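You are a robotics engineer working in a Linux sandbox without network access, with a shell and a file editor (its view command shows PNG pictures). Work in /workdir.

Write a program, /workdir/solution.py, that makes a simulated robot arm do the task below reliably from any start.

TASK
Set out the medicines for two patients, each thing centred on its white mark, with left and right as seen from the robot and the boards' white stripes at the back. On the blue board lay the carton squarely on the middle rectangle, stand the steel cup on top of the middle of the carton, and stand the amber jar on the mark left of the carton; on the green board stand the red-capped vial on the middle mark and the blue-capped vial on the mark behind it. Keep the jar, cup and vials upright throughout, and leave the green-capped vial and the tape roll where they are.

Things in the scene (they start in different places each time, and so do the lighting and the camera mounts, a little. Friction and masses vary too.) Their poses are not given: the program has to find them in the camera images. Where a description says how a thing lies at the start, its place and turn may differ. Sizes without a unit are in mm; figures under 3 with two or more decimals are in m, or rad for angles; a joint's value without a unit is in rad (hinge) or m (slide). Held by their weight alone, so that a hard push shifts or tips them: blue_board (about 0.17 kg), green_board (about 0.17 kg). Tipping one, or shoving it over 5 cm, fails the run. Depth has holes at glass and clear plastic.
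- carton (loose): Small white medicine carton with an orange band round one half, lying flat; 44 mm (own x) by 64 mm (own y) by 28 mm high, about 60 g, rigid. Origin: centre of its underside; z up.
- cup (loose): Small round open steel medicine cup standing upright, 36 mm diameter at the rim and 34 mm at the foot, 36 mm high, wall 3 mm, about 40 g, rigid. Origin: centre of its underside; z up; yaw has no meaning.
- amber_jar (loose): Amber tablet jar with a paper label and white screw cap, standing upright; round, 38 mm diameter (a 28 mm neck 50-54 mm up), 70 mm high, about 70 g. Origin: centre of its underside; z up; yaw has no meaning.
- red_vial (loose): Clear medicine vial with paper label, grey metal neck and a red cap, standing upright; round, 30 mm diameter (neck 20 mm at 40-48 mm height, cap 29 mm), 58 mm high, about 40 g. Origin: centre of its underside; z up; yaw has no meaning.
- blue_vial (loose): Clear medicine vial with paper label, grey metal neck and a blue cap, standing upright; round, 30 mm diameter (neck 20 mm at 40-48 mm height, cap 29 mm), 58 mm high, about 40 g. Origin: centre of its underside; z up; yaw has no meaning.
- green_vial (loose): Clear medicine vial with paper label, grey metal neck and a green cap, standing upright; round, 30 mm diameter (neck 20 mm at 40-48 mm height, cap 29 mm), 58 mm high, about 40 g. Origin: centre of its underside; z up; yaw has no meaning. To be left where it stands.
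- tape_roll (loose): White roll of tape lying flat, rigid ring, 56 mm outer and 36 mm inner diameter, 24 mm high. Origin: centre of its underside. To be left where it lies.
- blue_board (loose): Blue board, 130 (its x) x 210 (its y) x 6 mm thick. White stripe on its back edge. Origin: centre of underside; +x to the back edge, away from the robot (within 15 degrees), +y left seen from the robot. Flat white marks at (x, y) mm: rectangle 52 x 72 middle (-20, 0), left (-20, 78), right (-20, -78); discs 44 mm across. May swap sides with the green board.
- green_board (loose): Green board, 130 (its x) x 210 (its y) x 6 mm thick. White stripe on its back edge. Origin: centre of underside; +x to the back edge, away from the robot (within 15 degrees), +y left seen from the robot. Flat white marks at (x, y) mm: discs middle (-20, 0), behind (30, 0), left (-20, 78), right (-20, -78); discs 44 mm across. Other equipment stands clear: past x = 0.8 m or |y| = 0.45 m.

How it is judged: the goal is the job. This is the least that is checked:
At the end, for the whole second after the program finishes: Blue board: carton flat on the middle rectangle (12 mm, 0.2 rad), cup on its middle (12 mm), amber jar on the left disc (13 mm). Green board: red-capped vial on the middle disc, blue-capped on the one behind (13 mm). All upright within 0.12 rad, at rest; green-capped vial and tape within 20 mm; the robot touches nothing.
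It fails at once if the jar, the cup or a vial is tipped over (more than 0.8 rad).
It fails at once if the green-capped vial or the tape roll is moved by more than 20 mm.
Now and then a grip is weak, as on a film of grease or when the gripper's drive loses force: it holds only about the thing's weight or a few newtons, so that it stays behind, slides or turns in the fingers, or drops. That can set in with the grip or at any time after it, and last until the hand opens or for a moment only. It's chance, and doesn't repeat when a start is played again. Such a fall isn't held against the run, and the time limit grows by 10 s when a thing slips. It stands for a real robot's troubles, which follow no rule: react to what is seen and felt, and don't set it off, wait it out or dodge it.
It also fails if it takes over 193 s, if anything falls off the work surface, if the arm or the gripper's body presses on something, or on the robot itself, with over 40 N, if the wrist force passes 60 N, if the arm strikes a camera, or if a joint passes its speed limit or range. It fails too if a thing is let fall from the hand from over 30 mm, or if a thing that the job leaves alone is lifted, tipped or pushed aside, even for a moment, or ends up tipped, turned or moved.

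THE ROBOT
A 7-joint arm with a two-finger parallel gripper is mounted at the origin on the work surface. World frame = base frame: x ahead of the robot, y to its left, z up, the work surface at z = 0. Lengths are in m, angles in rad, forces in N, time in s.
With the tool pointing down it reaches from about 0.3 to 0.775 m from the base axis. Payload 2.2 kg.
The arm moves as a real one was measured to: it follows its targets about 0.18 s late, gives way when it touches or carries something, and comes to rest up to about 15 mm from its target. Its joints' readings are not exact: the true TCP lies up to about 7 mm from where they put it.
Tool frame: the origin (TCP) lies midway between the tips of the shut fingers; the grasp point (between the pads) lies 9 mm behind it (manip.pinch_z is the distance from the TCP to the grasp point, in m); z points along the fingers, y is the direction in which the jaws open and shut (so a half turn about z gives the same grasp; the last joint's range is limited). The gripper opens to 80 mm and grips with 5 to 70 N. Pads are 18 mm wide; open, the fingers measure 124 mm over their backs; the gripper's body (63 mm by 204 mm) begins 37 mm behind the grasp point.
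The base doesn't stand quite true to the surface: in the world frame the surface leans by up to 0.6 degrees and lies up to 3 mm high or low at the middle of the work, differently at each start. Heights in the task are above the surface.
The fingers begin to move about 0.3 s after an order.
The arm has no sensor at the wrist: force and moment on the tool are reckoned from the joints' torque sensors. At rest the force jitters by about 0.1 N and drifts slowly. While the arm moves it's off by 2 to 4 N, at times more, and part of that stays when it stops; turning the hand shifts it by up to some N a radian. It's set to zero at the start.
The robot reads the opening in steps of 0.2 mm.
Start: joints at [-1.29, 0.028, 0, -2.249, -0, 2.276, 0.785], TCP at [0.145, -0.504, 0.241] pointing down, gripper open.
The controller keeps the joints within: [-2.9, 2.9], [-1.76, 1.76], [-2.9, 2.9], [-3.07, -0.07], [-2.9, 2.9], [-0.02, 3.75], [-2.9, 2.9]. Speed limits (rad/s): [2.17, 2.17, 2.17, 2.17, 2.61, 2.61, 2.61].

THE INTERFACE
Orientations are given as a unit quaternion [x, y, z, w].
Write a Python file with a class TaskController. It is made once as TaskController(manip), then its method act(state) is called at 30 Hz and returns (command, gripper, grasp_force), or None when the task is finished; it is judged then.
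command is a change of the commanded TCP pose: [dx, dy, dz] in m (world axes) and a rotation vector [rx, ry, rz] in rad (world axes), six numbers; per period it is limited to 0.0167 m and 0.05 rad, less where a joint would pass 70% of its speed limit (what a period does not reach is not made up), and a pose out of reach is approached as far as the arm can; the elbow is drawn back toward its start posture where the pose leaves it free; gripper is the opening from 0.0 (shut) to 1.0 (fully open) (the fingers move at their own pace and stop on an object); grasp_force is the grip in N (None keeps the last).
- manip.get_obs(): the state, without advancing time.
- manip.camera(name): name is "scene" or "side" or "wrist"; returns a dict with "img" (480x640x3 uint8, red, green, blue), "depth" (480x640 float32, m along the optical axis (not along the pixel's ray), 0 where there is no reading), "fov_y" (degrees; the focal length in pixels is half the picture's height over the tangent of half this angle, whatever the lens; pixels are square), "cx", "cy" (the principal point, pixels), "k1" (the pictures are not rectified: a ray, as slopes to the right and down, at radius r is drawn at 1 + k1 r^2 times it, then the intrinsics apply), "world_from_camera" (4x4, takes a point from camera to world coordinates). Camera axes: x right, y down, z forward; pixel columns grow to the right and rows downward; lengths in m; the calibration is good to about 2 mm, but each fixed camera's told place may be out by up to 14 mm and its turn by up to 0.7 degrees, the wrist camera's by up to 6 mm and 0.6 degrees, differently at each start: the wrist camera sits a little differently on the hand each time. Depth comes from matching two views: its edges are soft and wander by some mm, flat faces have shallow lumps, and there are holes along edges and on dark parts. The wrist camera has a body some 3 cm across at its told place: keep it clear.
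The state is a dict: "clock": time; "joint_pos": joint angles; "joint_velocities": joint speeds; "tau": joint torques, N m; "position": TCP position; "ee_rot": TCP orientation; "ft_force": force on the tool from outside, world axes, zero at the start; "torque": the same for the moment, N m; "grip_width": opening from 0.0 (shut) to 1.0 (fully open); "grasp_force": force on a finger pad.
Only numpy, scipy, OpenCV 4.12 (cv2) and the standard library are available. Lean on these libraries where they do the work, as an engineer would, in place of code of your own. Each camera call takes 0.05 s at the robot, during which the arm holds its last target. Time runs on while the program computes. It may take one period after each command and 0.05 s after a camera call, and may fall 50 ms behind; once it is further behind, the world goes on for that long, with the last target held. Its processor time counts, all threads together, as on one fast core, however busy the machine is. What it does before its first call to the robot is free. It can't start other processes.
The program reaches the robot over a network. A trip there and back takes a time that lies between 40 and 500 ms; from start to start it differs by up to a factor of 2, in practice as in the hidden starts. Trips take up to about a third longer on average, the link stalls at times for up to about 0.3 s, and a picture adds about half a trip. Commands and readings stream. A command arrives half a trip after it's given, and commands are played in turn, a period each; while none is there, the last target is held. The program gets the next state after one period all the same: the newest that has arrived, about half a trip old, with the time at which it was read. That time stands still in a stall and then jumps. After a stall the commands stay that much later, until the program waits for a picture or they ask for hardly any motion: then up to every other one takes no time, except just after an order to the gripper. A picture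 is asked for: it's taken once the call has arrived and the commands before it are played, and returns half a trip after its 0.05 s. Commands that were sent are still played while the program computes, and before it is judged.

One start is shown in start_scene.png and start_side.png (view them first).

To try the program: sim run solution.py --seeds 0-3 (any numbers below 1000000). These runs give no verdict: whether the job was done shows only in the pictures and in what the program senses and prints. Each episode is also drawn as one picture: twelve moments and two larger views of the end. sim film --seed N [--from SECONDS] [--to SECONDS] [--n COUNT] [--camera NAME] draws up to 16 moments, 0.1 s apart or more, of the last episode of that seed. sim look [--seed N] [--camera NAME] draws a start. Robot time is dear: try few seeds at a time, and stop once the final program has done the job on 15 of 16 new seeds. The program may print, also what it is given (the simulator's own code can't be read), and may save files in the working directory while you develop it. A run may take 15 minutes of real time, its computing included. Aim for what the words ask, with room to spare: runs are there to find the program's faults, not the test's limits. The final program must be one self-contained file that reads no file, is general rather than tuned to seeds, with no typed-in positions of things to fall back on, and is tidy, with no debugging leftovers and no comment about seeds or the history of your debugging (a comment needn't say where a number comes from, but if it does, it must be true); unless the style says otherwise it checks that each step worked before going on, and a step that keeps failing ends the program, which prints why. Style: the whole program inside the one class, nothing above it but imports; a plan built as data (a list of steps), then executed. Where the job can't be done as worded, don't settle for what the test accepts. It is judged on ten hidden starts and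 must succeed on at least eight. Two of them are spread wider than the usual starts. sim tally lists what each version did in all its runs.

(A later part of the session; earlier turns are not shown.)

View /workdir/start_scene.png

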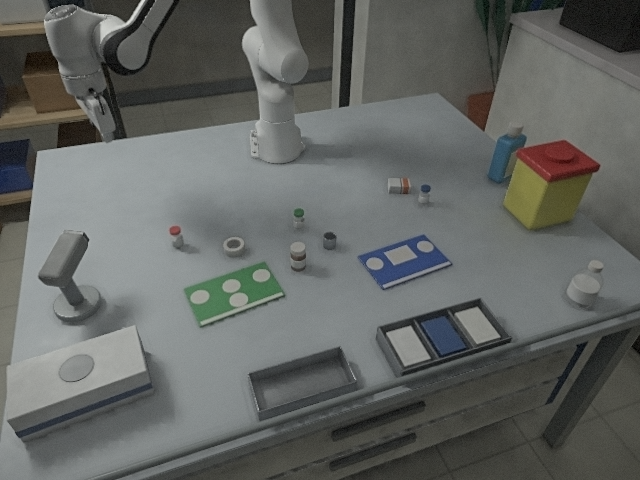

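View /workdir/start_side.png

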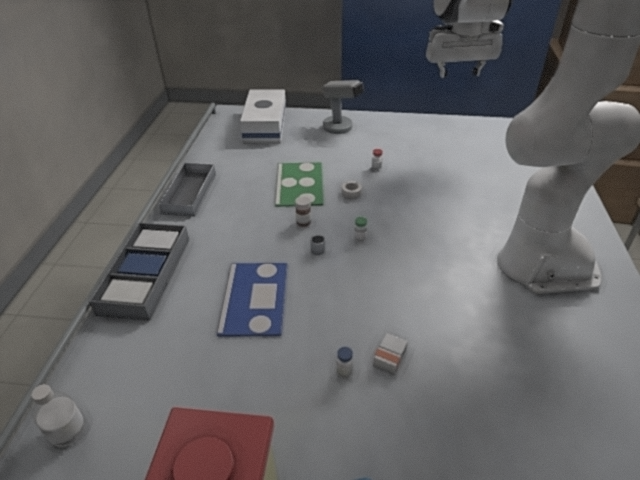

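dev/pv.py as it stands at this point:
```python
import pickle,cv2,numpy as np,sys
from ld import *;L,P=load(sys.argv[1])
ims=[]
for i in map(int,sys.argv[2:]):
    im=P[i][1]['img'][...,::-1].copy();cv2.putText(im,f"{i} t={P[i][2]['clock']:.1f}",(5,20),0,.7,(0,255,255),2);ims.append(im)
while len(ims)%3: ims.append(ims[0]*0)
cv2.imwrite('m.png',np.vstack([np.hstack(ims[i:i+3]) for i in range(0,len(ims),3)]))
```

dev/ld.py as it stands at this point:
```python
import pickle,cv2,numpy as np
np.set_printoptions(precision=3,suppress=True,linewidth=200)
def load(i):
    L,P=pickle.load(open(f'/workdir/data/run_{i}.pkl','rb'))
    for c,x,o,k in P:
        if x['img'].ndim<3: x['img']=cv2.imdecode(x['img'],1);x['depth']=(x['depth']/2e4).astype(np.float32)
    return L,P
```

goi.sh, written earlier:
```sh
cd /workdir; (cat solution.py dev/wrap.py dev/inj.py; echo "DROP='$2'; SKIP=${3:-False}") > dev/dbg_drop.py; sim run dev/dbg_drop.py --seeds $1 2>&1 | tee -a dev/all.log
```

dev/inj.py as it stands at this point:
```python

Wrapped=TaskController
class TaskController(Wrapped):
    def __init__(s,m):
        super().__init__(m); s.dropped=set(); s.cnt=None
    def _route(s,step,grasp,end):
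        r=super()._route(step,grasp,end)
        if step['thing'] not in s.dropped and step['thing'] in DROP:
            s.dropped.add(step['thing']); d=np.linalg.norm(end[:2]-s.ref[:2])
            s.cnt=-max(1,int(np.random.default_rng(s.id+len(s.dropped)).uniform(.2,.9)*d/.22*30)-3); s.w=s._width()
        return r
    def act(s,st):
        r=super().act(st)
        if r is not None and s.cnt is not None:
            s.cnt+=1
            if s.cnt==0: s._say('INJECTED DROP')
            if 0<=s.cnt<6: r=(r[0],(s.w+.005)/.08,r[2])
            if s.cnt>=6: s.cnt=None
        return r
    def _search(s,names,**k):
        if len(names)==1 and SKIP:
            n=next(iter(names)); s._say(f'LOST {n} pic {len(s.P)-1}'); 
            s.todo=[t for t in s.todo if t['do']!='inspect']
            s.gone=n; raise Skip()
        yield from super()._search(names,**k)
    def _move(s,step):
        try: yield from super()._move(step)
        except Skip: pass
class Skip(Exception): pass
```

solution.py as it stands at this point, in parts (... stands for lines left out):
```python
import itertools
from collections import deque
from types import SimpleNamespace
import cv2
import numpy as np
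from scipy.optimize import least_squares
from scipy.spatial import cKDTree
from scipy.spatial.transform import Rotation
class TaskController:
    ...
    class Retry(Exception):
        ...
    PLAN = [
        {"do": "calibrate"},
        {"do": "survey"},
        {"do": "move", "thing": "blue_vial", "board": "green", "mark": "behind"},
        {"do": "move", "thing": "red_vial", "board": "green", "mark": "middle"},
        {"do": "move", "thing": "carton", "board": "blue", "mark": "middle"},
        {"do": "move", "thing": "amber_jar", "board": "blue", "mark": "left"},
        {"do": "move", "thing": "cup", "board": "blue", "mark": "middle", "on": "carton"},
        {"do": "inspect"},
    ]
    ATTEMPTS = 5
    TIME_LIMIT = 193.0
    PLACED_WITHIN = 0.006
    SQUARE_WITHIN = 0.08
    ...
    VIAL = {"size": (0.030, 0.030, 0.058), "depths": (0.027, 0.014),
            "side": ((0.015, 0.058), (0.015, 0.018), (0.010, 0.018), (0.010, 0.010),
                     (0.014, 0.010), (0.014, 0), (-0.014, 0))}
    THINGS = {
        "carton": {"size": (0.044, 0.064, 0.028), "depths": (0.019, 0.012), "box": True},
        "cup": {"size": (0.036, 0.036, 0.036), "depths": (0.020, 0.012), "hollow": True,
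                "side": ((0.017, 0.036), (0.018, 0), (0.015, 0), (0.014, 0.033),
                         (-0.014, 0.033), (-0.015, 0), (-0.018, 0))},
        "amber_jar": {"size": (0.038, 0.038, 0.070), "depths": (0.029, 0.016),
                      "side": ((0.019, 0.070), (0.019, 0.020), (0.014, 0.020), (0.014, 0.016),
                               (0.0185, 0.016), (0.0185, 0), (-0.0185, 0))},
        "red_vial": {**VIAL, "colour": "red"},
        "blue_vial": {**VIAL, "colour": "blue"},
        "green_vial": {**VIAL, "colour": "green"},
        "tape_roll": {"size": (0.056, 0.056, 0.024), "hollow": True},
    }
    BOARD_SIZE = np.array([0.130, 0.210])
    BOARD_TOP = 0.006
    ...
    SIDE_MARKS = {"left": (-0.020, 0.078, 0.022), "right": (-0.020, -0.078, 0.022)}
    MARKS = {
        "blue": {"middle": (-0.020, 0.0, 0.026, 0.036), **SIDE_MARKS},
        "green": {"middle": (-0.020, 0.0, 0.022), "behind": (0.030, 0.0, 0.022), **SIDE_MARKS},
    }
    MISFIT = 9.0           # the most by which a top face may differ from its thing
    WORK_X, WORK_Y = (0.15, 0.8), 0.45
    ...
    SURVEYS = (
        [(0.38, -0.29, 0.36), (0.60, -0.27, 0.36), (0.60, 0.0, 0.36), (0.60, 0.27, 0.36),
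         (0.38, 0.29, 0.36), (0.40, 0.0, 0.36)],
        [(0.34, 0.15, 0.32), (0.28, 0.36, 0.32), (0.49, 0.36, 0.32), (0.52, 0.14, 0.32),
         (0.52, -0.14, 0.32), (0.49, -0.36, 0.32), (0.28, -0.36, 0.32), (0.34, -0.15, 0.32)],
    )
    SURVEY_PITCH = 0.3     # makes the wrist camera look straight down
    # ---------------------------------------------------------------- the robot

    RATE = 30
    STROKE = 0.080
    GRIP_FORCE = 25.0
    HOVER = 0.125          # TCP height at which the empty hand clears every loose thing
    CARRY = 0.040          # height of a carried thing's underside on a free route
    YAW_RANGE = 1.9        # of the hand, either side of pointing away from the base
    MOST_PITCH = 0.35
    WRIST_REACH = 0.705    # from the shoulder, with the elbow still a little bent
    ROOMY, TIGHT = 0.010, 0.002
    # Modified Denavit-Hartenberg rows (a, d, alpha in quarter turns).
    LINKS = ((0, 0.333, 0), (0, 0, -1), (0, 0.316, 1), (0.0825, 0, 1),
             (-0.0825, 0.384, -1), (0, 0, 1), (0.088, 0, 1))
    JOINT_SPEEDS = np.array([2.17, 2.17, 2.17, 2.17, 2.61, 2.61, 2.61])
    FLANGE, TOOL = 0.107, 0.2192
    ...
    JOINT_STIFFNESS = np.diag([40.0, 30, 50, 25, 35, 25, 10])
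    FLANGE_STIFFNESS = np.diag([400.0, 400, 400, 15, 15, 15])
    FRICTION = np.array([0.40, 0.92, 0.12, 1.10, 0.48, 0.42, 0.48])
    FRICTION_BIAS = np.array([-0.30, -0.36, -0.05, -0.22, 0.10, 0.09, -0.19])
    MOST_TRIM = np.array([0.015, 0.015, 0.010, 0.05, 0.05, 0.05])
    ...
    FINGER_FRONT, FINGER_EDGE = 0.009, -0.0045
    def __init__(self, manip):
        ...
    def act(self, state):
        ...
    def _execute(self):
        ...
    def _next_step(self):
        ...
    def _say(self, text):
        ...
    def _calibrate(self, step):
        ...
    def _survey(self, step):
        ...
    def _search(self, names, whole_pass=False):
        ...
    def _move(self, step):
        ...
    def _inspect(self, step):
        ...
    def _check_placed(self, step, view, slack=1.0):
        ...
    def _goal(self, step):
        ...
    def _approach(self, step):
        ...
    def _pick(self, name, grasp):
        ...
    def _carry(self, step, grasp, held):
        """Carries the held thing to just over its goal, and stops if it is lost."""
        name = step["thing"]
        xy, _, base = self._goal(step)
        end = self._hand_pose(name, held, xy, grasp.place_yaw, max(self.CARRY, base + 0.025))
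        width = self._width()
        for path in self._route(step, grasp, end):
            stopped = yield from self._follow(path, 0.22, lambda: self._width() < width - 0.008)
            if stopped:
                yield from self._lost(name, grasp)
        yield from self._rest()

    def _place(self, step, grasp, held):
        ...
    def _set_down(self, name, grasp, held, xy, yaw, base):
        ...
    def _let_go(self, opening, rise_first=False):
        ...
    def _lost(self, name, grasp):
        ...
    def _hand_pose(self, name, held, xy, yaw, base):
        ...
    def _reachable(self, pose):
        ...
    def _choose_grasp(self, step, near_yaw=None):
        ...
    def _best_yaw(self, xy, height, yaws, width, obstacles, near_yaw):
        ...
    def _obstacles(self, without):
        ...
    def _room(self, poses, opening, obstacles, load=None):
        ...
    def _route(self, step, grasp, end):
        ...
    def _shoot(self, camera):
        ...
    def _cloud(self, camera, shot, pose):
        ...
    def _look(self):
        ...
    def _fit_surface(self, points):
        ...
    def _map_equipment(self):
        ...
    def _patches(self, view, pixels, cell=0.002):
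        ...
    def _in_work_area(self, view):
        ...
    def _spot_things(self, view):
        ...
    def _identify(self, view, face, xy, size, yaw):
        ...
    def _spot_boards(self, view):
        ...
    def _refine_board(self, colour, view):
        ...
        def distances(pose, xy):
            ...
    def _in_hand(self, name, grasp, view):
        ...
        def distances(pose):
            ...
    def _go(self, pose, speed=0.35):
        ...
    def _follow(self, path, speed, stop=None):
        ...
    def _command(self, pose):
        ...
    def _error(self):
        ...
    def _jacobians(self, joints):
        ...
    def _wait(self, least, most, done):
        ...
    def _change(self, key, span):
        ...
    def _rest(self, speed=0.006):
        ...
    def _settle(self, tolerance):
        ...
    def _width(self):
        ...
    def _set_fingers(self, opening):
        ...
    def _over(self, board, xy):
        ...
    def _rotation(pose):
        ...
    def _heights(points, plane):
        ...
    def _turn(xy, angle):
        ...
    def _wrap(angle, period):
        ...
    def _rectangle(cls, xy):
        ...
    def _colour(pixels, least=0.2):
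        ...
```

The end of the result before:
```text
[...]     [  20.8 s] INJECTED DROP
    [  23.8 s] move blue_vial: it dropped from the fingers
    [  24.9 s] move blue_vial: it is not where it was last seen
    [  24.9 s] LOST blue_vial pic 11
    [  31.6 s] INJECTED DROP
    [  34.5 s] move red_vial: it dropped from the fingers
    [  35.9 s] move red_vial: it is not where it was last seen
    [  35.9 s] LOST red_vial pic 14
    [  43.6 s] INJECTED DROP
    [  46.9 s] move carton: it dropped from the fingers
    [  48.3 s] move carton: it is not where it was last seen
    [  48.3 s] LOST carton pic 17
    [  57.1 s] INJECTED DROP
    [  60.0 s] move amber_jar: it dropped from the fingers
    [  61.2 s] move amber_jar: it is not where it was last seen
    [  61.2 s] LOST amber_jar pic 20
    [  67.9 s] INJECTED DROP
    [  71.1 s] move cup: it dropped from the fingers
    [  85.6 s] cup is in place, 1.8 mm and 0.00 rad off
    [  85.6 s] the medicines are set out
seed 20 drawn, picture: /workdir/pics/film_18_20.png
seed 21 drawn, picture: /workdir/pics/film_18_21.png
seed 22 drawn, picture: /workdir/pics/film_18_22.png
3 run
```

```bash
cd /workdir; python3 dev/pv.py 78352 11 16 26 30 32 33; cp m.png m1.png; python3 dev/pv.py 49814 11 14 24 25 26 27;cp m.png m2.png; python3 dev/pv.py 27206 11 14 17 20; python3 -c "
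import cv2,numpy as np
cv2.imwrite('m.png',cv2.resize(np.vstack([cv2.imread(f) for f in ('m1.png','m2.png','m.png')]),None,fx=.66,fy=.66,interpolation=cv2.INTER_AREA))"; grep -A75 "id 49814" dev/all.log | tail -42; sim film --seed 22 --from 20.8 --to 22.3 --n 16 --camera wrist
```

View /workdir/m.png

```text
    [  71.6 s] LOST amber_jar pic 24
    [  75.0 s] pick cup pic 25 room=0.016 yaw=-0.698 place_yaw=0.187 opening=0.064 release=0.064 width=0.036 depth=0.020
    [  79.4 s]   settle 2.9s err [ -1.8   1.1 -12.1   4.4   1.5   9. ] trim [ -6.9  -0.1 -10.    1.7  27.1 -13.1]
    [  81.5 s]   in hand pic 26 w 34.7 f 24.9 x -5.2 top -8.1 pitch 0.002
    [  83.9 s]   settle 1.8s err [-0.3  0.9  1.7  3.  -2.8  0.8] trim [ 1.  -3.3 -2.3 -6.4  3.4  6.7]
    [  87.2 s] move cup: it slipped in the fingers and was put back
    [  88.0 s] pick cup pic 27 room=0.016 yaw=-0.698 place_yaw=0.187 opening=0.064 release=0.064 width=0.036 depth=0.020
    [  92.5 s]   settle 3.0s err [ -1.2   1.9 -11.8   4.4   4.2  -0.8] trim [ -8.7   2.  -10.   18.7  26.6  -4.7]
    [  94.7 s]   in hand pic 28 w 34.7 f 25.0 x -2.1 top -12.0 pitch 0.009
    [  97.6 s]   settle 2.4s err [-0.5  0.2  1.1  0.2 -0.3 -0.2] trim [ 2.8 -1.9 -0.7 -3.8 -1.8  0.9]
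    [ 101.0 s] move cup: it slipped in the fingers and was put back
    [ 101.8 s] pick cup pic 29 room=0.016 yaw=-0.698 place_yaw=0.187 opening=0.064 release=0.064 width=0.036 depth=0.020
    [ 104.6 s]   settle 1.3s err [-1.3  1.3  0.7  1.8  1.2  3.1] trim [ 0.9 -2.6 -0.5 -1.9 -0.6  2.1]
    [ 106.8 s]   in hand pic 30 w 33.7 f 14.4 x -4.5 top -18.7 pitch 0.045
    [ 108.2 s] INJECTED DROP
    [ 111.1 s] move cup: it dropped from the fingers
    [ 113.3 s] pick cup pic 32 room=0.016 yaw=-0.175 place_yaw=0.187 opening=0.064 release=0.064 width=0.036 depth=0.020
    [ 116.0 s]   settle 1.2s err [-0.9  1.5  0.9  2.3  2.  -1. ] trim [ 0.7 -0.8 -0.1 -1.1  0.1 -3.8]
    [ 118.1 s]   in hand pic 33 w 35.4 f 25.0 x -14.9 top -15.9 pitch 0.612
    [ 120.1 s]   settle 1.3s err [-0.1  0.1  0.9  1.6 -1.4 -0.2] trim [-0.1  1.7  0.3 14.1  2.7 -4.3]
    [ 123.5 s] move cup: it slipped in the fingers and was put back
    [ 124.3 s] pick cup pic 34 room=0.016 yaw=-0.175 place_yaw=0.187 opening=0.064 release=0.064 width=0.036 depth=0.020
    [ 126.5 s]   settle 0.6s err [  0.3  -1.5   0.2 -13.6  -1.3   1.1] trim [-0.1  1.7  0.3 14.1  2.7 -4.3]
    [ 128.6 s]   in hand pic 35 w 35.9 f 24.7 x -12.5 top -12.4 pitch 0.684
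    [ 130.0 s]   settle 0.7s err [ 0.   0.2  0.6  0.6 -1.  -0.2] trim [-0.1  1.7  0.3 14.1  2.7 -4.3]
    [ 133.3 s] move cup: it slipped in the fingers and was put back
    [ 133.3 s] giving up: 'move cup' failed 5 times (it slipped in the fingers and was put back)
seed 22: ran (87.07 s, 0.63 s of it while the program computed)
  peaks (forces smoothed over 0.04 s; joint_speed as a share of its limit): {'wrist_N': 3.73, 'joint_speed': 0.46}
  printed:
    id 27206
    [  13.8 s] shift [ 3.0184 -1.1796 -2.3727] trip 0.22 eq 228 amber_jar[ 0.429 -0.326] green_vial[ 0.413 -0.182] carton[0.57  0.093] cup[0.526 0.201] red_vial[ 0.479 -0.022] tape_roll[0.471 0.336] blue_vial[0.379 0.257] green[ 0.694 -0.132] blue[0.652 0.282]
    [  16.2 s] pick blue_vial pic 9 room=0.017 yaw=0.524 place_yaw=-0.159 opening=0.058 release=0.058 width=0.030 depth=0.027
    [  18.2 s]   settle 0.6s err [-0.4  0.2  0.9 -5.  -2.6  3.3] trim [0. 0. 0. 0. 0. 0.]
    [  20.4 s]   in hand pic 10 w 29.1 f 25.0 x -2.5 top -27.3 pitch 0.008
    [  20.8 s] INJECTED DROP
    [  23.8 s] move blue_vial: it dropped from the fingers
    [  24.9 s] move blue_vial: it is not where it was last seen
    [  24.9 s] LOST blue_vial pic 11
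    [  26.9 s] pick red_vial pic 12 room=0.017 yaw=0.000 place_yaw=-0.159 opening=0.058 release=0.058 width=0.030 depth=0.027
    [  28.8 s]   settle 0.6s err [ 0.1  0.9  0.8  6.   0.7 -3.5] trim [0. 0. 0. 0. 0. 0.]
    [  31.1 s]   in hand pic 13 w 29.1 f 25.0 x -2.2 top -27.6 pitch 0.008
picture: /workdir/pics/part_3_22.png
```

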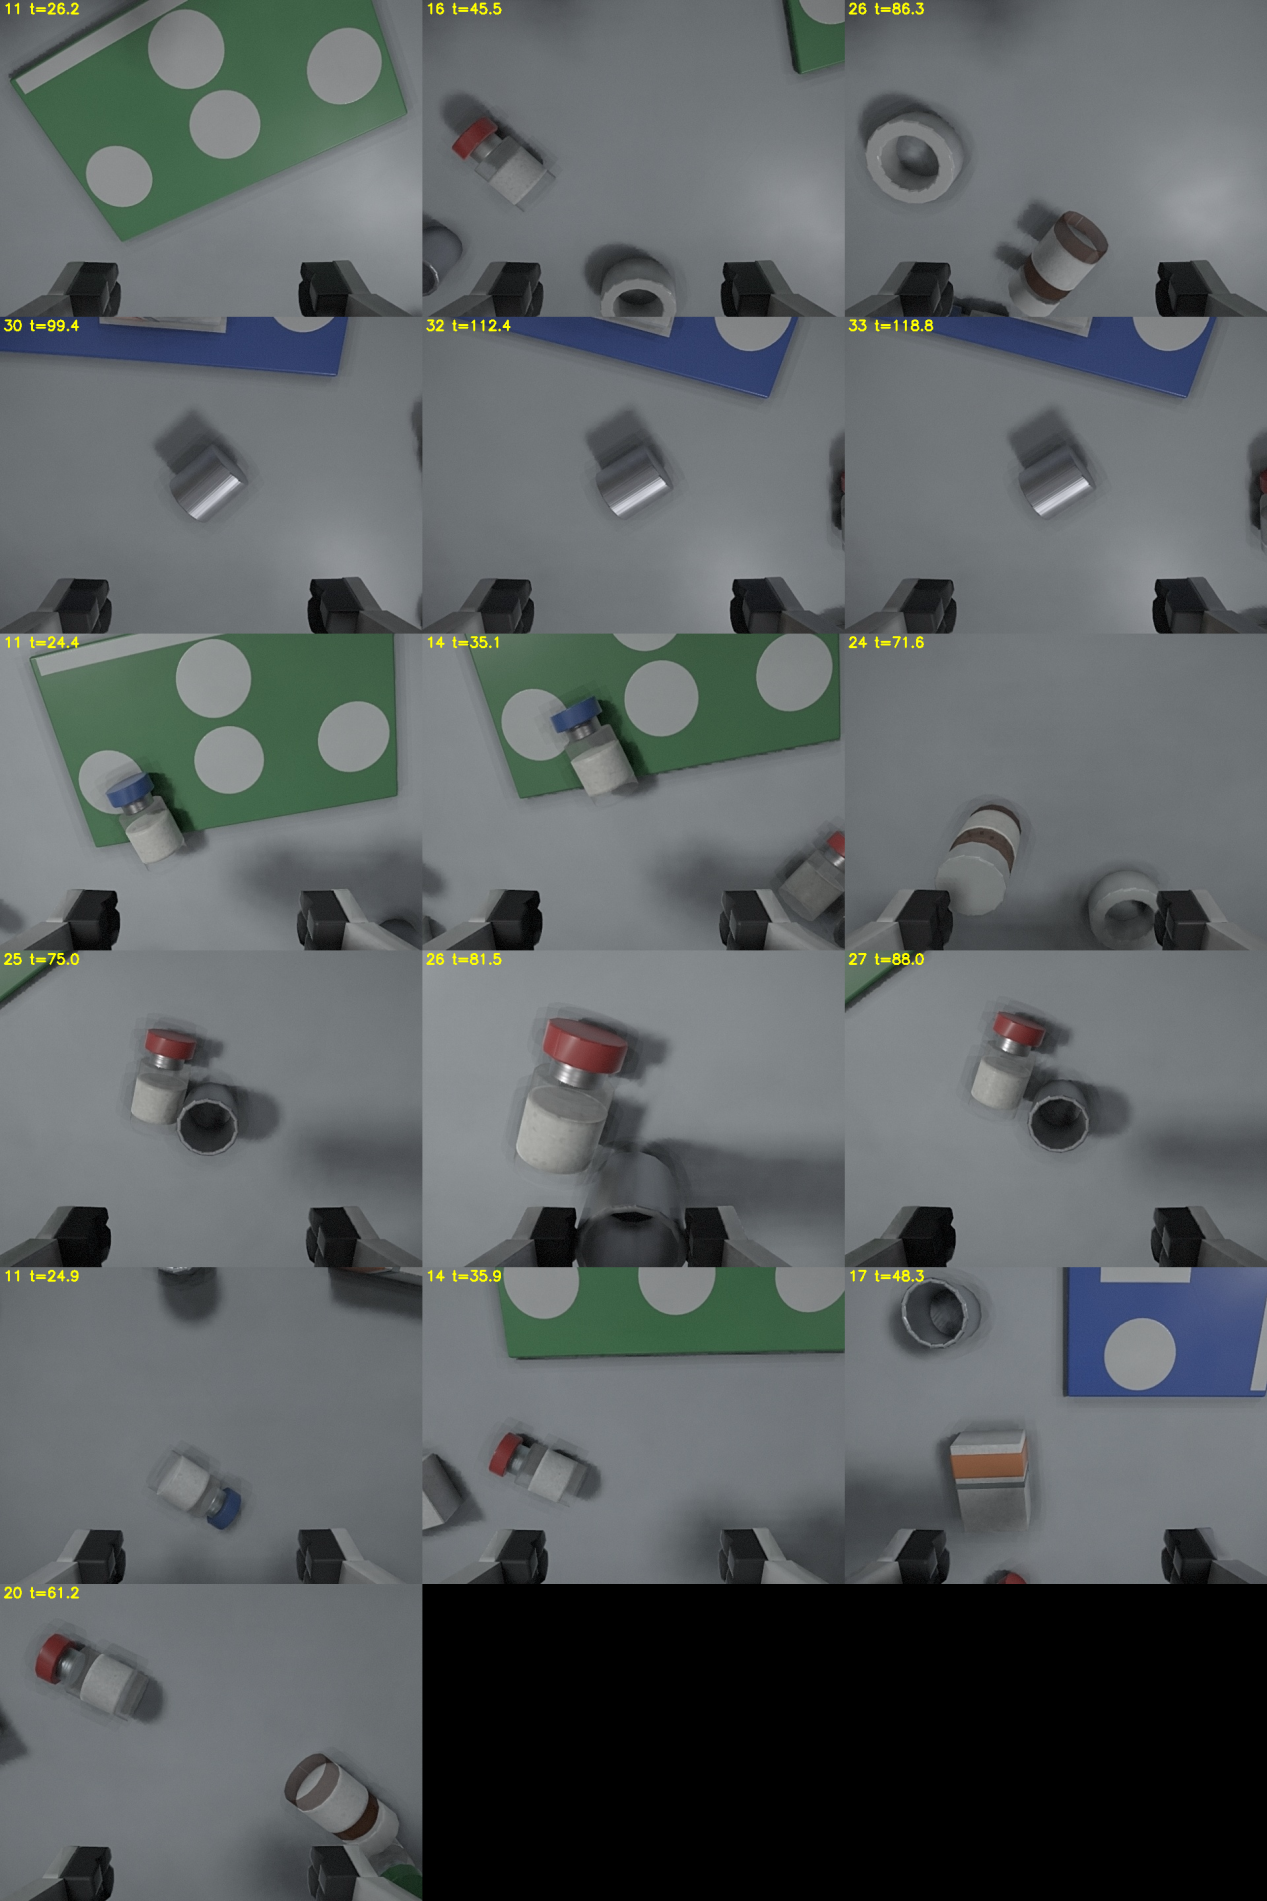

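```bash
cd /workdir; sim film --seed 22 --from 31.6 --to 33.1 --n 16 --camera wrist
```

View /workdir/pics/part_3_22.png

```text
picture: /workdir/pics/part_4_22.png
```

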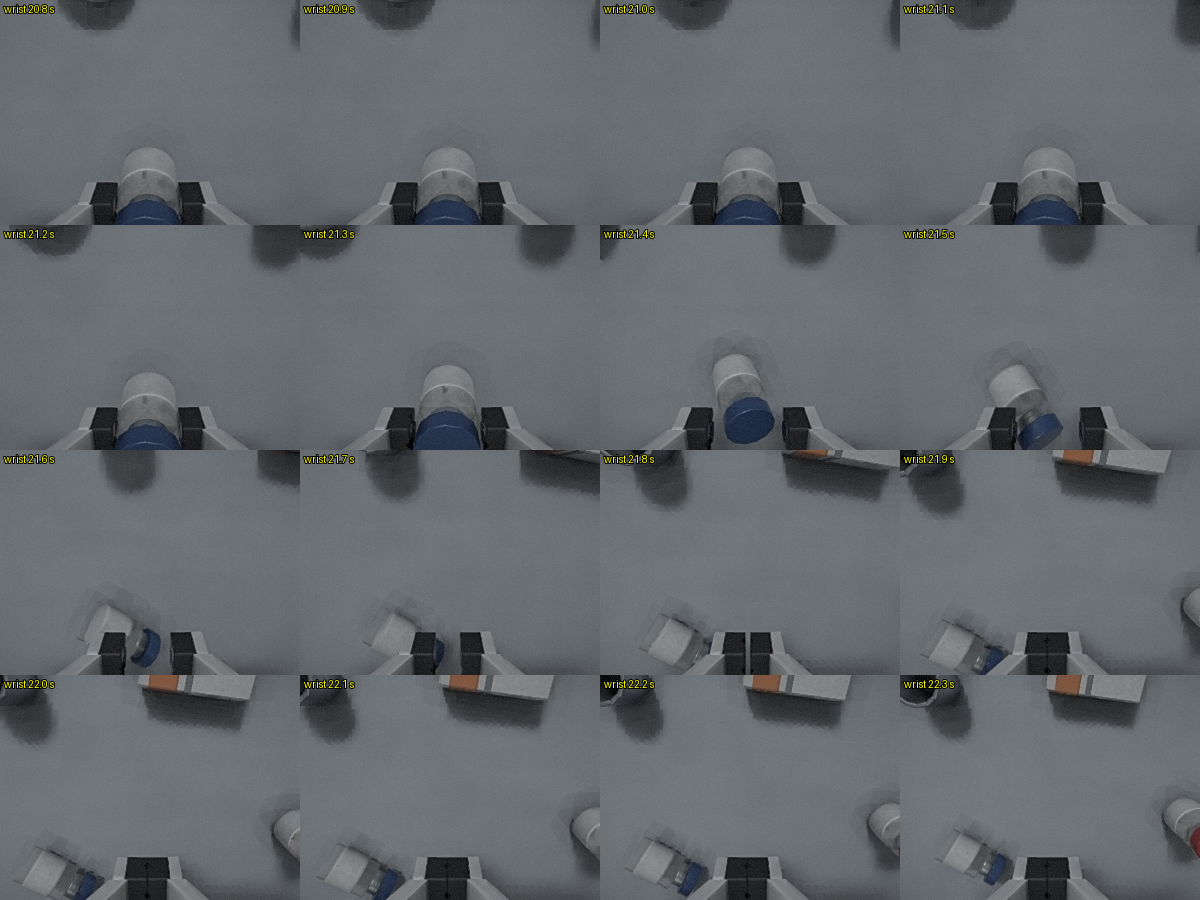

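```bash
cd /workdir; python3 - <<'E'
s=open('solution.py').read()
s=s.replace("self._follow(path, 0.22, lambda: self._width() < width - 0.008)","self._follow(path, self.CARRY_SPEED,\n                                              lambda: self._width() < width - 0.008)")
s=s.replace("    YAW_RANGE =","    CARRY_SPEED = 0.11     # slow enough for a dropped thing to stay on its feet\n    YAW_RANGE =")
open('solution.py','w').write(s)
s=open('dev/inj.py').read()
s=s.replace("d/.22*30","d/s.CARRY_SPEED*30").replace("uniform(.2,.9)","uniform(.25,.8)")
open('dev/inj.py','w').write(s)
E
bash dev/goi.sh 20-22 "blue_vial red_vial amber_jar cup carton" True | grep -v -e settle -e "in hand" -e " pick "
```

```text
seed 20: ran (139.37 s, 0.76 s of it while the program computed)
  peaks (forces smoothed over 0.04 s; joint_speed as a share of its limit): {'wrist_N': 3.84, 'joint_speed': 0.46}
  printed:
    id 78352
    [  13.9 s] shift [ 0.0778 -1.1779  1.4755] trip 0.25 eq 233 tape_roll[ 0.451 -0.045] blue_vial[ 0.414 -0.236] green_vial[ 0.393 -0.375] amber_jar[ 0.323 -0.341] cup[0.513 0.097] red_vial[0.476 0.035] carton[0.491 0.303] green[ 0.664 -0.268] blue[0.673 0.226]
    [  22.4 s] INJECTED DROP
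    [  25.4 s] move blue_vial: it dropped from the fingers
    [  26.7 s] move blue_vial: it is not where it was last seen
    [  26.7 s] LOST blue_vial pic 11
    [  35.7 s] move red_vial: it stayed behind when the hand rose
    [  42.1 s] INJECTED DROP
    [  45.1 s] move red_vial: it dropped from the fingers
    [  62.4 s] red_vial is in place, 2.1 mm and 0.00 rad off
    [  70.9 s] INJECTED DROP
    [  74.3 s] move carton: it dropped from the fingers
    [  90.4 s] carton is in place, 1.2 mm and 0.00 rad off
    [  99.0 s]   HIGH route
    [ 102.1 s] INJECTED DROP
    [ 104.9 s] move amber_jar: it dropped from the fingers
    [ 111.6 s]   HIGH route
    [ 125.2 s] amber_jar is in place, 0.8 mm and 0.00 rad off
    [ 133.2 s] INJECTED DROP
    [ 136.3 s] move cup: it dropped from the fingers
    [ 137.9 s] move cup: it is not where it was last seen
    [ 137.9 s] LOST cup pic 37
    [ 137.9 s] the medicines are set out
seed 21: ran (156.89 s, 0.87 s of it while the program computed)
  peaks (forces smoothed over 0.04 s; joint_speed as a share of its limit): {'wrist_N': 3.91, 'joint_speed': 0.48}
  printed:
    id 49814
    [  12.9 s] shift [-1.4357 -0.3743  0.9038] trip 0.18 eq 250 red_vial[ 0.473 -0.16 ] blue_vial[ 0.471 -0.226] cup[ 0.438 -0.377] green_vial[ 0.591 -0.07 ] carton[ 0.527 -0.026] tape_roll[0.398 0.19 ] amber_jar[0.369 0.339] green[ 0.642 -0.306] blue[0.676 0.07 ]
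    [  20.5 s] INJECTED DROP
    [  23.4 s] move blue_vial: it dropped from the fingers
    [  24.7 s] move blue_vial: it is not where it was last seen
    [  24.7 s] LOST blue_vial pic 11
    [  31.6 s] INJECTED DROP
    [  34.5 s] move red_vial: it dropped from the fingers
    [  47.4 s] red_vial is in place, 0.8 mm and 0.00 rad off
    [  54.5 s] INJECTED DROP
    [  57.8 s] move carton: it dropped from the fingers
    [  72.3 s] carton is in place, 0.7 mm and 0.02 rad off
    [  79.7 s] INJECTED DROP
    [  82.5 s] move amber_jar: it dropped from the fingers
    [  97.8 s] amber_jar is in place, 0.9 mm and 0.00 rad off
    [ 108.5 s] INJECTED DROP
    [ 111.4 s] move cup: it dropped from the fingers
    [ 123.8 s] move cup: it slipped in the fingers and was put back
    [ 134.3 s] move cup: it slipped in the fingers and was put back
    [ 144.8 s] move cup: it slipped in the fingers and was put back
    [ 155.4 s] move cup: it slipped in the fingers and was put back
    [ 155.4 s] giving up: 'move cup' failed 5 times (it slipped in the fingers and was put back)
seed 22: ran (94.8 s, 0.51 s of it while the program computed)
  peaks (forces smoothed over 0.04 s; joint_speed as a share of its limit): {'wrist_N': 3.08, 'joint_speed': 0.53}
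  printed:
    id 27206
    [  13.8 s] shift [ 3.0184 -1.1796 -2.3727] trip 0.22 eq 228 amber_jar[ 0.429 -0.326] green_vial[ 0.413 -0.182] carton[0.57  0.093] cup[0.526 0.201] red_vial[ 0.479 -0.022] tape_roll[0.471 0.336] blue_vial[0.379 0.257] green[ 0.694 -0.132] blue[0.652 0.282]
    [  21.6 s] INJECTED DROP
    [  24.6 s] move blue_vial: it dropped from the fingers
    [  41.8 s] blue_vial is in place, 0.5 mm and 0.00 rad off
    [  51.0 s] INJECTED DROP
    [  53.9 s] move red_vial: it dropped from the fingers
    [  55.1 s] move red_vial: it is not where it was last seen
    [  55.1 s] LOST red_vial pic 18
    [  63.7 s] INJECTED DROP
    [  67.0 s] move carton: it dropped from the fingers
    [  68.2 s] move carton: it is not where it was last seen
    [  68.2 s] LOST carton pic 21
    [  78.1 s] INJECTED DROP
    [  81.1 s] move amber_jar: it dropped from the fingers
    [  82.1 s] move amber_jar: it is not where it was last seen
    [  82.1 s] LOST amber_jar pic 24
    [  89.0 s] INJECTED DROP
    [  92.2 s] move cup: it dropped from the fingers
    [  93.3 s] move cup: it is not where it was last seen
    [  93.3 s] LOST cup pic 27
    [  93.3 s] the medicines are set out
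seed 20 drawn, picture: /workdir/pics/film_21_20.png
seed 21 drawn, picture: /workdir/pics/film_21_21.png
seed 22 drawn, picture: /workdir/pics/film_21_22.png
3 run
```

```bash
cd /workdir; python3 dev/pv.py 78352 11 37; cp m.png m1.png; python3 dev/pv.py 49814 11 34 35;cp m.png m2.png; python3 dev/pv.py 27206 18 21 24 27; python3 -c "
import cv2,numpy as np
cv2.imwrite('m.png',cv2.resize(np.vstack([cv2.imread(f) for f in ('m1.png','m2.png','m.png')]),None,fx=.66,fy=.66,interpolation=cv2.INTER_AREA))"; grep -B1 -A6 "stayed behind" dev/all.log | tail -20; mkdir -p data/keep; cp data/run_{78352,49814,27206}.pkl data/keep/
```

View /workdir/m.png

```text
    [  87.7 s]   in hand pic 24 w 37.1 f 25.0 x -2.4 top -28.2 pitch 0.041
    [  89.5 s]   settle 1.1s err [ 0.3 -1.3  1.   0.3 -1.7 -2.1] trim [0.3 1.2 1.4 7.9 3.  2.2]
--
    [  33.0 s]   in hand pic 13 w 0.5 f 0.0 None
    [  35.2 s] move red_vial: it stayed behind when the hand rose
    [  36.2 s] pick red_vial pic 14 room=0.017 yaw=0.349 place_yaw=-0.404 opening=0.058 release=0.058 width=0.030 depth=0.027
    [  38.2 s]   settle 0.6s err [-0.2 -0.2  0.7  2.6  2.1  1.4] trim [0. 0. 0. 0. 0. 0.]
    [  40.6 s]   in hand pic 15 w 29.1 f 25.0 x -1.1 top -28.0 pitch 0.000
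    [  41.0 s] INJECTED DROP
    [  44.1 s] move red_vial: it dropped from the fingers
    [  45.5 s] move red_vial: it is not where it was last seen
--
    [  33.5 s]   in hand pic 13 w 0.5 f 0.0 None
    [  35.7 s] move red_vial: it stayed behind when the hand rose
    [  36.7 s] pick red_vial pic 14 room=0.017 yaw=0.349 place_yaw=-0.404 opening=0.058 release=0.058 width=0.030 depth=0.027
    [  38.7 s]   settle 0.6s err [-0.2 -0.2  0.7  2.5  2.   1.6] trim [0. 0. 0. 0. 0. 0.]
    [  41.0 s]   in hand pic 15 w 29.1 f 25.0 x -0.8 top -27.7 pitch 0.004
    [  42.1 s] INJECTED DROP
    [  45.1 s] move red_vial: it dropped from the fingers
    [  47.5 s] pick red_vial pic 17 room=0.017 yaw=-0.175 place_yaw=-0.404 opening=0.058 release=0.058 width=0.030 depth=0.027
```

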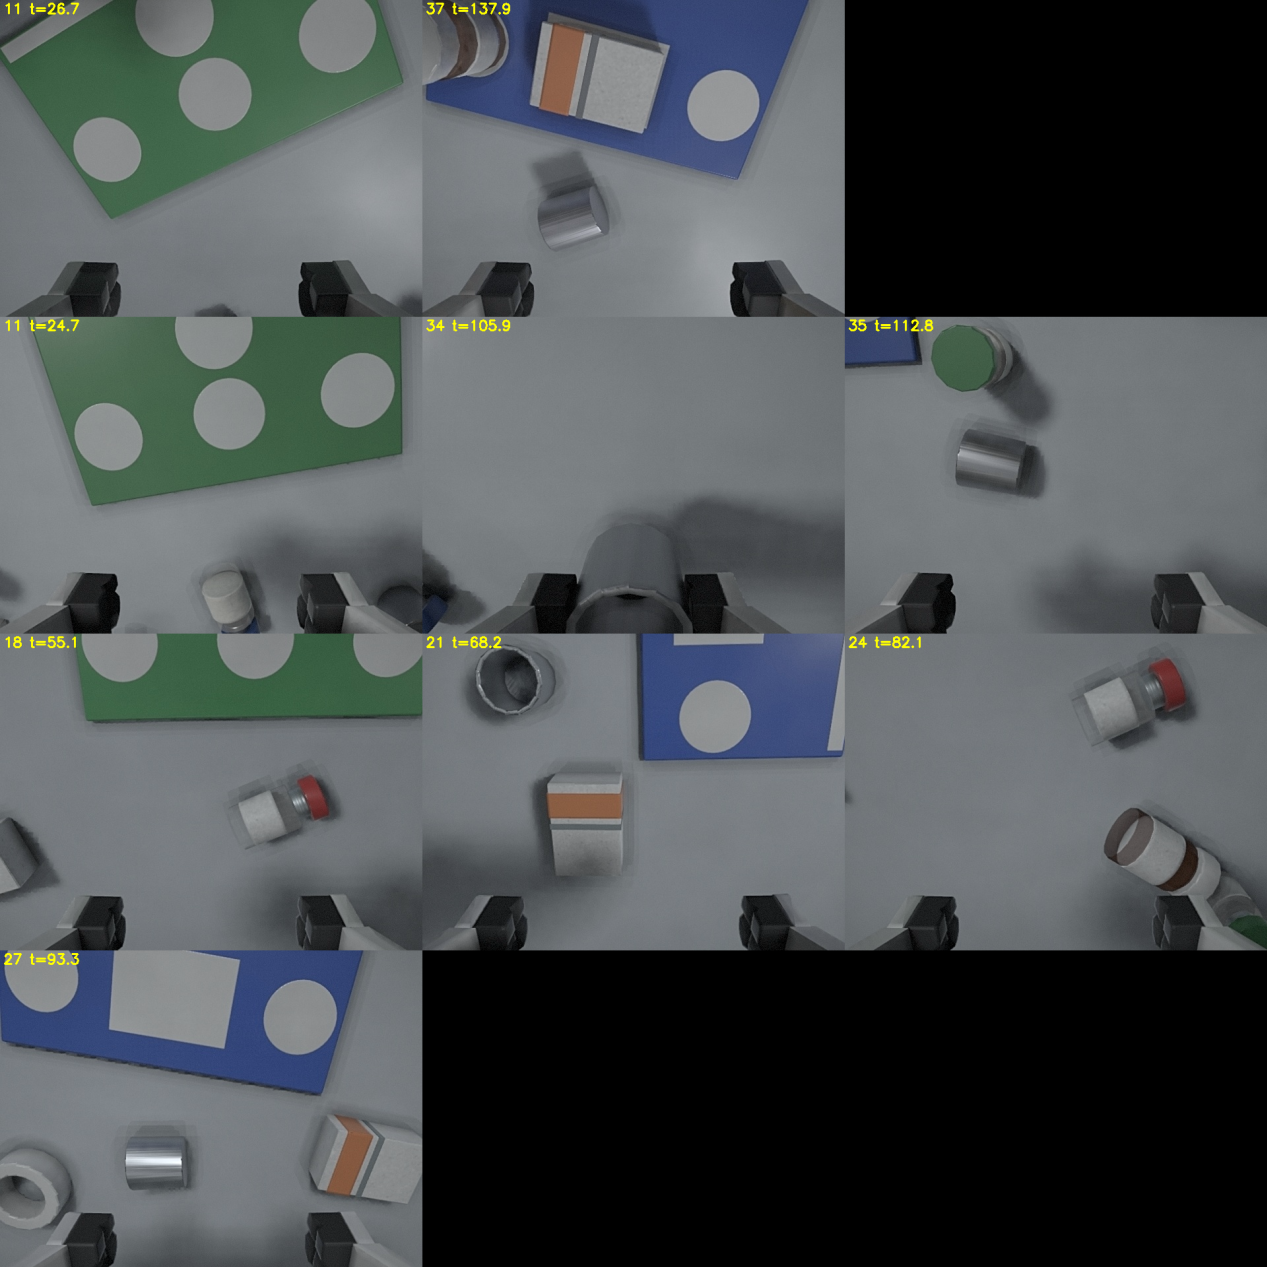

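```bash
cd /workdir; python3 - <<'E'
import sys;sys.path.insert(0,'dev')
from ld import *
L,P=load(78352)
for s,r,o in L[::2]:
    if 31<s['clock']<33.6: print(round(s['clock'],2),r,s['position'],round(s['grip_width']*80,2),round(s['grasp_force'],1),s['ft_force'].round(1))
E
grep -B4 "stayed behind" dev/all.log | tail -12; sim film --seed 20 --from 31.4 --to 33.6 --n 16 --camera wrist; grep -n "f [0-9.]* " dev/all.log | grep -v -E "f 2[45]\."
```

View /workdir/pics/part_5_20.png

```text
31.04 [0.475 0.04  0.034 0.349 0.   ] [0.475 0.04  0.033] 57.95 0.0 [-6.3 -6.4  1.6]
31.12 [0.475 0.04  0.034 0.349 0.   ] [0.475 0.04  0.033] 57.95 0.0 [-6.6 -5.9  0.1]
31.18 [0.475 0.04  0.034 0.349 0.   ] [0.475 0.04  0.033] 57.95 0.0 [-7.2 -6.1 -0.1]
31.24 [0.475 0.04  0.034 0.349 0.   ] [0.475 0.04  0.033] 57.95 0.0 [-7.3 -6.6  0.2]
31.31 [0.475 0.04  0.034 0.349 0.   ] [0.475 0.04  0.033] 57.95 0.0 [-7.3 -6.7  0.3]
31.38 [0.475 0.04  0.034 0.349 0.   ] [0.475 0.04  0.033] 57.95 0.0 [-6.8 -6.9  0.3]
31.44 [0.475 0.04  0.034 0.349 0.   ] [0.475 0.04  0.033] 57.95 0.0 [-6.6 -7.5  0.5]
31.51 [0.475 0.04  0.034 0.349 0.   ] [0.475 0.04  0.033] 57.95 0.0 [-6.  -7.7  0.7]
31.57 [0.475 0.04  0.034 0.349 0.   ] [0.475 0.04  0.033] 57.95 0.0 [-5.7 -7.3  0.4]
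31.64 [0.475 0.04  0.034 0.349 0.   ] [0.475 0.04  0.033] 57.23 0.0 [-5.6 -7.5  0.4]
31.71 [0.475 0.04  0.034 0.349 0.   ] [0.475 0.04  0.033] 52.62 0.0 [-5.5 -7.6  0.1]
31.77 [0.475 0.04  0.034 0.349 0.   ] [0.475 0.04  0.033] 46.31 0.0 [-5.6 -7.8  0.5]
31.84 [0.475 0.04  0.034 0.349 0.   ] [0.475 0.04  0.033] 40.01 0.0 [-5.5 -7.7  0.6]
31.91 [0.475 0.04  0.034 0.349 0.   ] [0.475 0.04  0.033] 33.22 0.0 [-5.6 -8.   0.5]
31.98 [0.475 0.04  0.034 0.349 0.   ] [0.475 0.04  0.033] 29.1 25.0 [-5.9 -7.8  0.9]
32.05 [0.475 0.04  0.034 0.349 0.   ] [0.475 0.04  0.033] 29.1 25.0 [-5.6 -7.9  1. ]
32.11 [0.475 0.04  0.034 0.349 0.   ] [0.475 0.04  0.033] 29.1 25.0 [-5.9 -7.8  0.7]
32.17 [0.475 0.04  0.036 0.349 0.   ] [0.475 0.04  0.033] 29.58 2.5 [-5.9 -8.2  0.2]
32.24 [0.475 0.04  0.04  0.349 0.   ] [0.476 0.04  0.033] 29.83 1.1 [-5.7 -8.2  0.6]
32.31 [0.475 0.04  0.046 0.349 0.   ] [0.476 0.04  0.033] 29.83 1.0 [-5.7 -7.7  0.1]
32.38 [0.475 0.04  0.052 0.349 0.   ] [0.475 0.04  0.033] 29.83 1.0 [-5.8 -7.5 -0. ]
32.44 [0.475 0.04  0.059 0.349 0.   ] [0.475 0.04  0.033] 29.83 1.0 [-5.8 -7.5 -0.3]
32.51 [0.475 0.04  0.066 0.349 0.   ] [0.476 0.04  0.034] 29.83 1.0 [-5.6 -7.4 -0.3]
32.58 [0.475 0.04  0.071 0.349 0.   ] [0.476 0.04  0.035] 29.83 1.0 [-5.3 -6.9 -0.6]
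32.64 [0.475 0.04  0.074 0.349 0.   ] [0.477 0.039 0.039] 29.58 1.0 [-4.9 -5.3  0.6]
32.71 [0.475 0.04  0.074 0.349 0.   ] [0.478 0.039 0.045] 28.61 1.0 [-4.5 -6.9 -0.1]
32.77 [0.475 0.04  0.074 0.349 0.   ] [0.479 0.038 0.052] 28.61 1.0 [-5.7 -6.   0.6]
32.84 [0.475 0.04  0.074 0.349 0.   ] [0.479 0.038 0.06 ] 28.61 1.0 [-5.6 -5.3 -0.1]
32.91 [0.475 0.04  0.074 0.349 0.   ] [0.48  0.038 0.067] 17.94 0.0 [-5.8 -7.4  2.2]
32.98 [0.475 0.04  0.074 0.349 0.   ] [0.48  0.037 0.072] 5.58 0.0 [-4.7 -6.5 -2.8]
33.04 [0.475 0.04  0.074 0.349 0.   ] [0.479 0.037 0.075] 1.45 0.0 [-4.8 -6.5 -0.2]
33.11 [0.475 0.04  0.074 0.349 0.   ] [0.478 0.037 0.076] 0.48 0.0 [-4.4 -5.9 -0.3]
33.17 [0.475 0.04  0.074 0.349 0.   ] [0.478 0.037 0.076] 0.48 0.0 [-4.2 -4.5  1.1]
33.24 [0.475 0.04  0.074 0.349 0.   ] [0.477 0.037 0.076] 0.48 0.0 [-4.2 -5.   0.1]
33.57 [0.475 0.04  0.076 0.349 0.   ] [0.476 0.037 0.075] 0.48 0.0 [-3.4 -6.5  0.7]
--
    [  26.2 s] LOST blue_vial pic 11
    [  28.7 s] pick red_vial pic 12 room=0.017 yaw=0.349 place_yaw=-0.404 opening=0.058 release=0.058 width=0.030 depth=0.027
    [  30.7 s]   settle 0.6s err [-0.1 -0.7  0.7 -4.6  1.1  1.6] trim [0. 0. 0. 0. 0. 0.]
    [  33.0 s]   in hand pic 13 w 0.5 f 0.0 None
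    [  35.2 s] move red_vial: it stayed behind when the hand rose
--
    [  26.7 s] LOST blue_vial pic 11
    [  29.2 s] pick red_vial pic 12 room=0.017 yaw=0.349 place_yaw=-0.404 opening=0.058 release=0.058 width=0.030 depth=0.027
    [  31.2 s]   settle 0.6s err [-0.1 -0.7  0.7 -4.5  1.1  1.5] trim [0. 0. 0. 0. 0. 0.]
    [  33.5 s]   in hand pic 13 w 0.5 f 0.0 None
    [  35.7 s] move red_vial: it stayed behind when the hand rose
picture: /workdir/pics/part_5_20.png
121:    [  69.0 s]   in hand pic 21 w 0.5 f 0.0 None
171:    [  75.6 s]   in hand pic 21 w 0.5 f 0.0 None
522:    [  33.0 s]   in hand pic 13 w 0.5 f 0.0 None
618:    [ 106.8 s]   in hand pic 30 w 33.7 f 14.4 x -4.5 top -18.7 pitch 0.045
695:    [  33.5 s]   in hand pic 13 w 0.5 f 0.0 None
792:    [ 118.0 s]   in hand pic 37 w 37.3 f 23.3 x -18.2 top 1.4 pitch 1.150
802:    [ 139.5 s]   in hand pic 41 w 40.0 f 22.0 x -15.4 top -14.3 pitch 0.740
850:    [  88.7 s]   in hand pic 26 w 33.9 f 2.2 x -3.0 top -20.7 pitch 0.020
```

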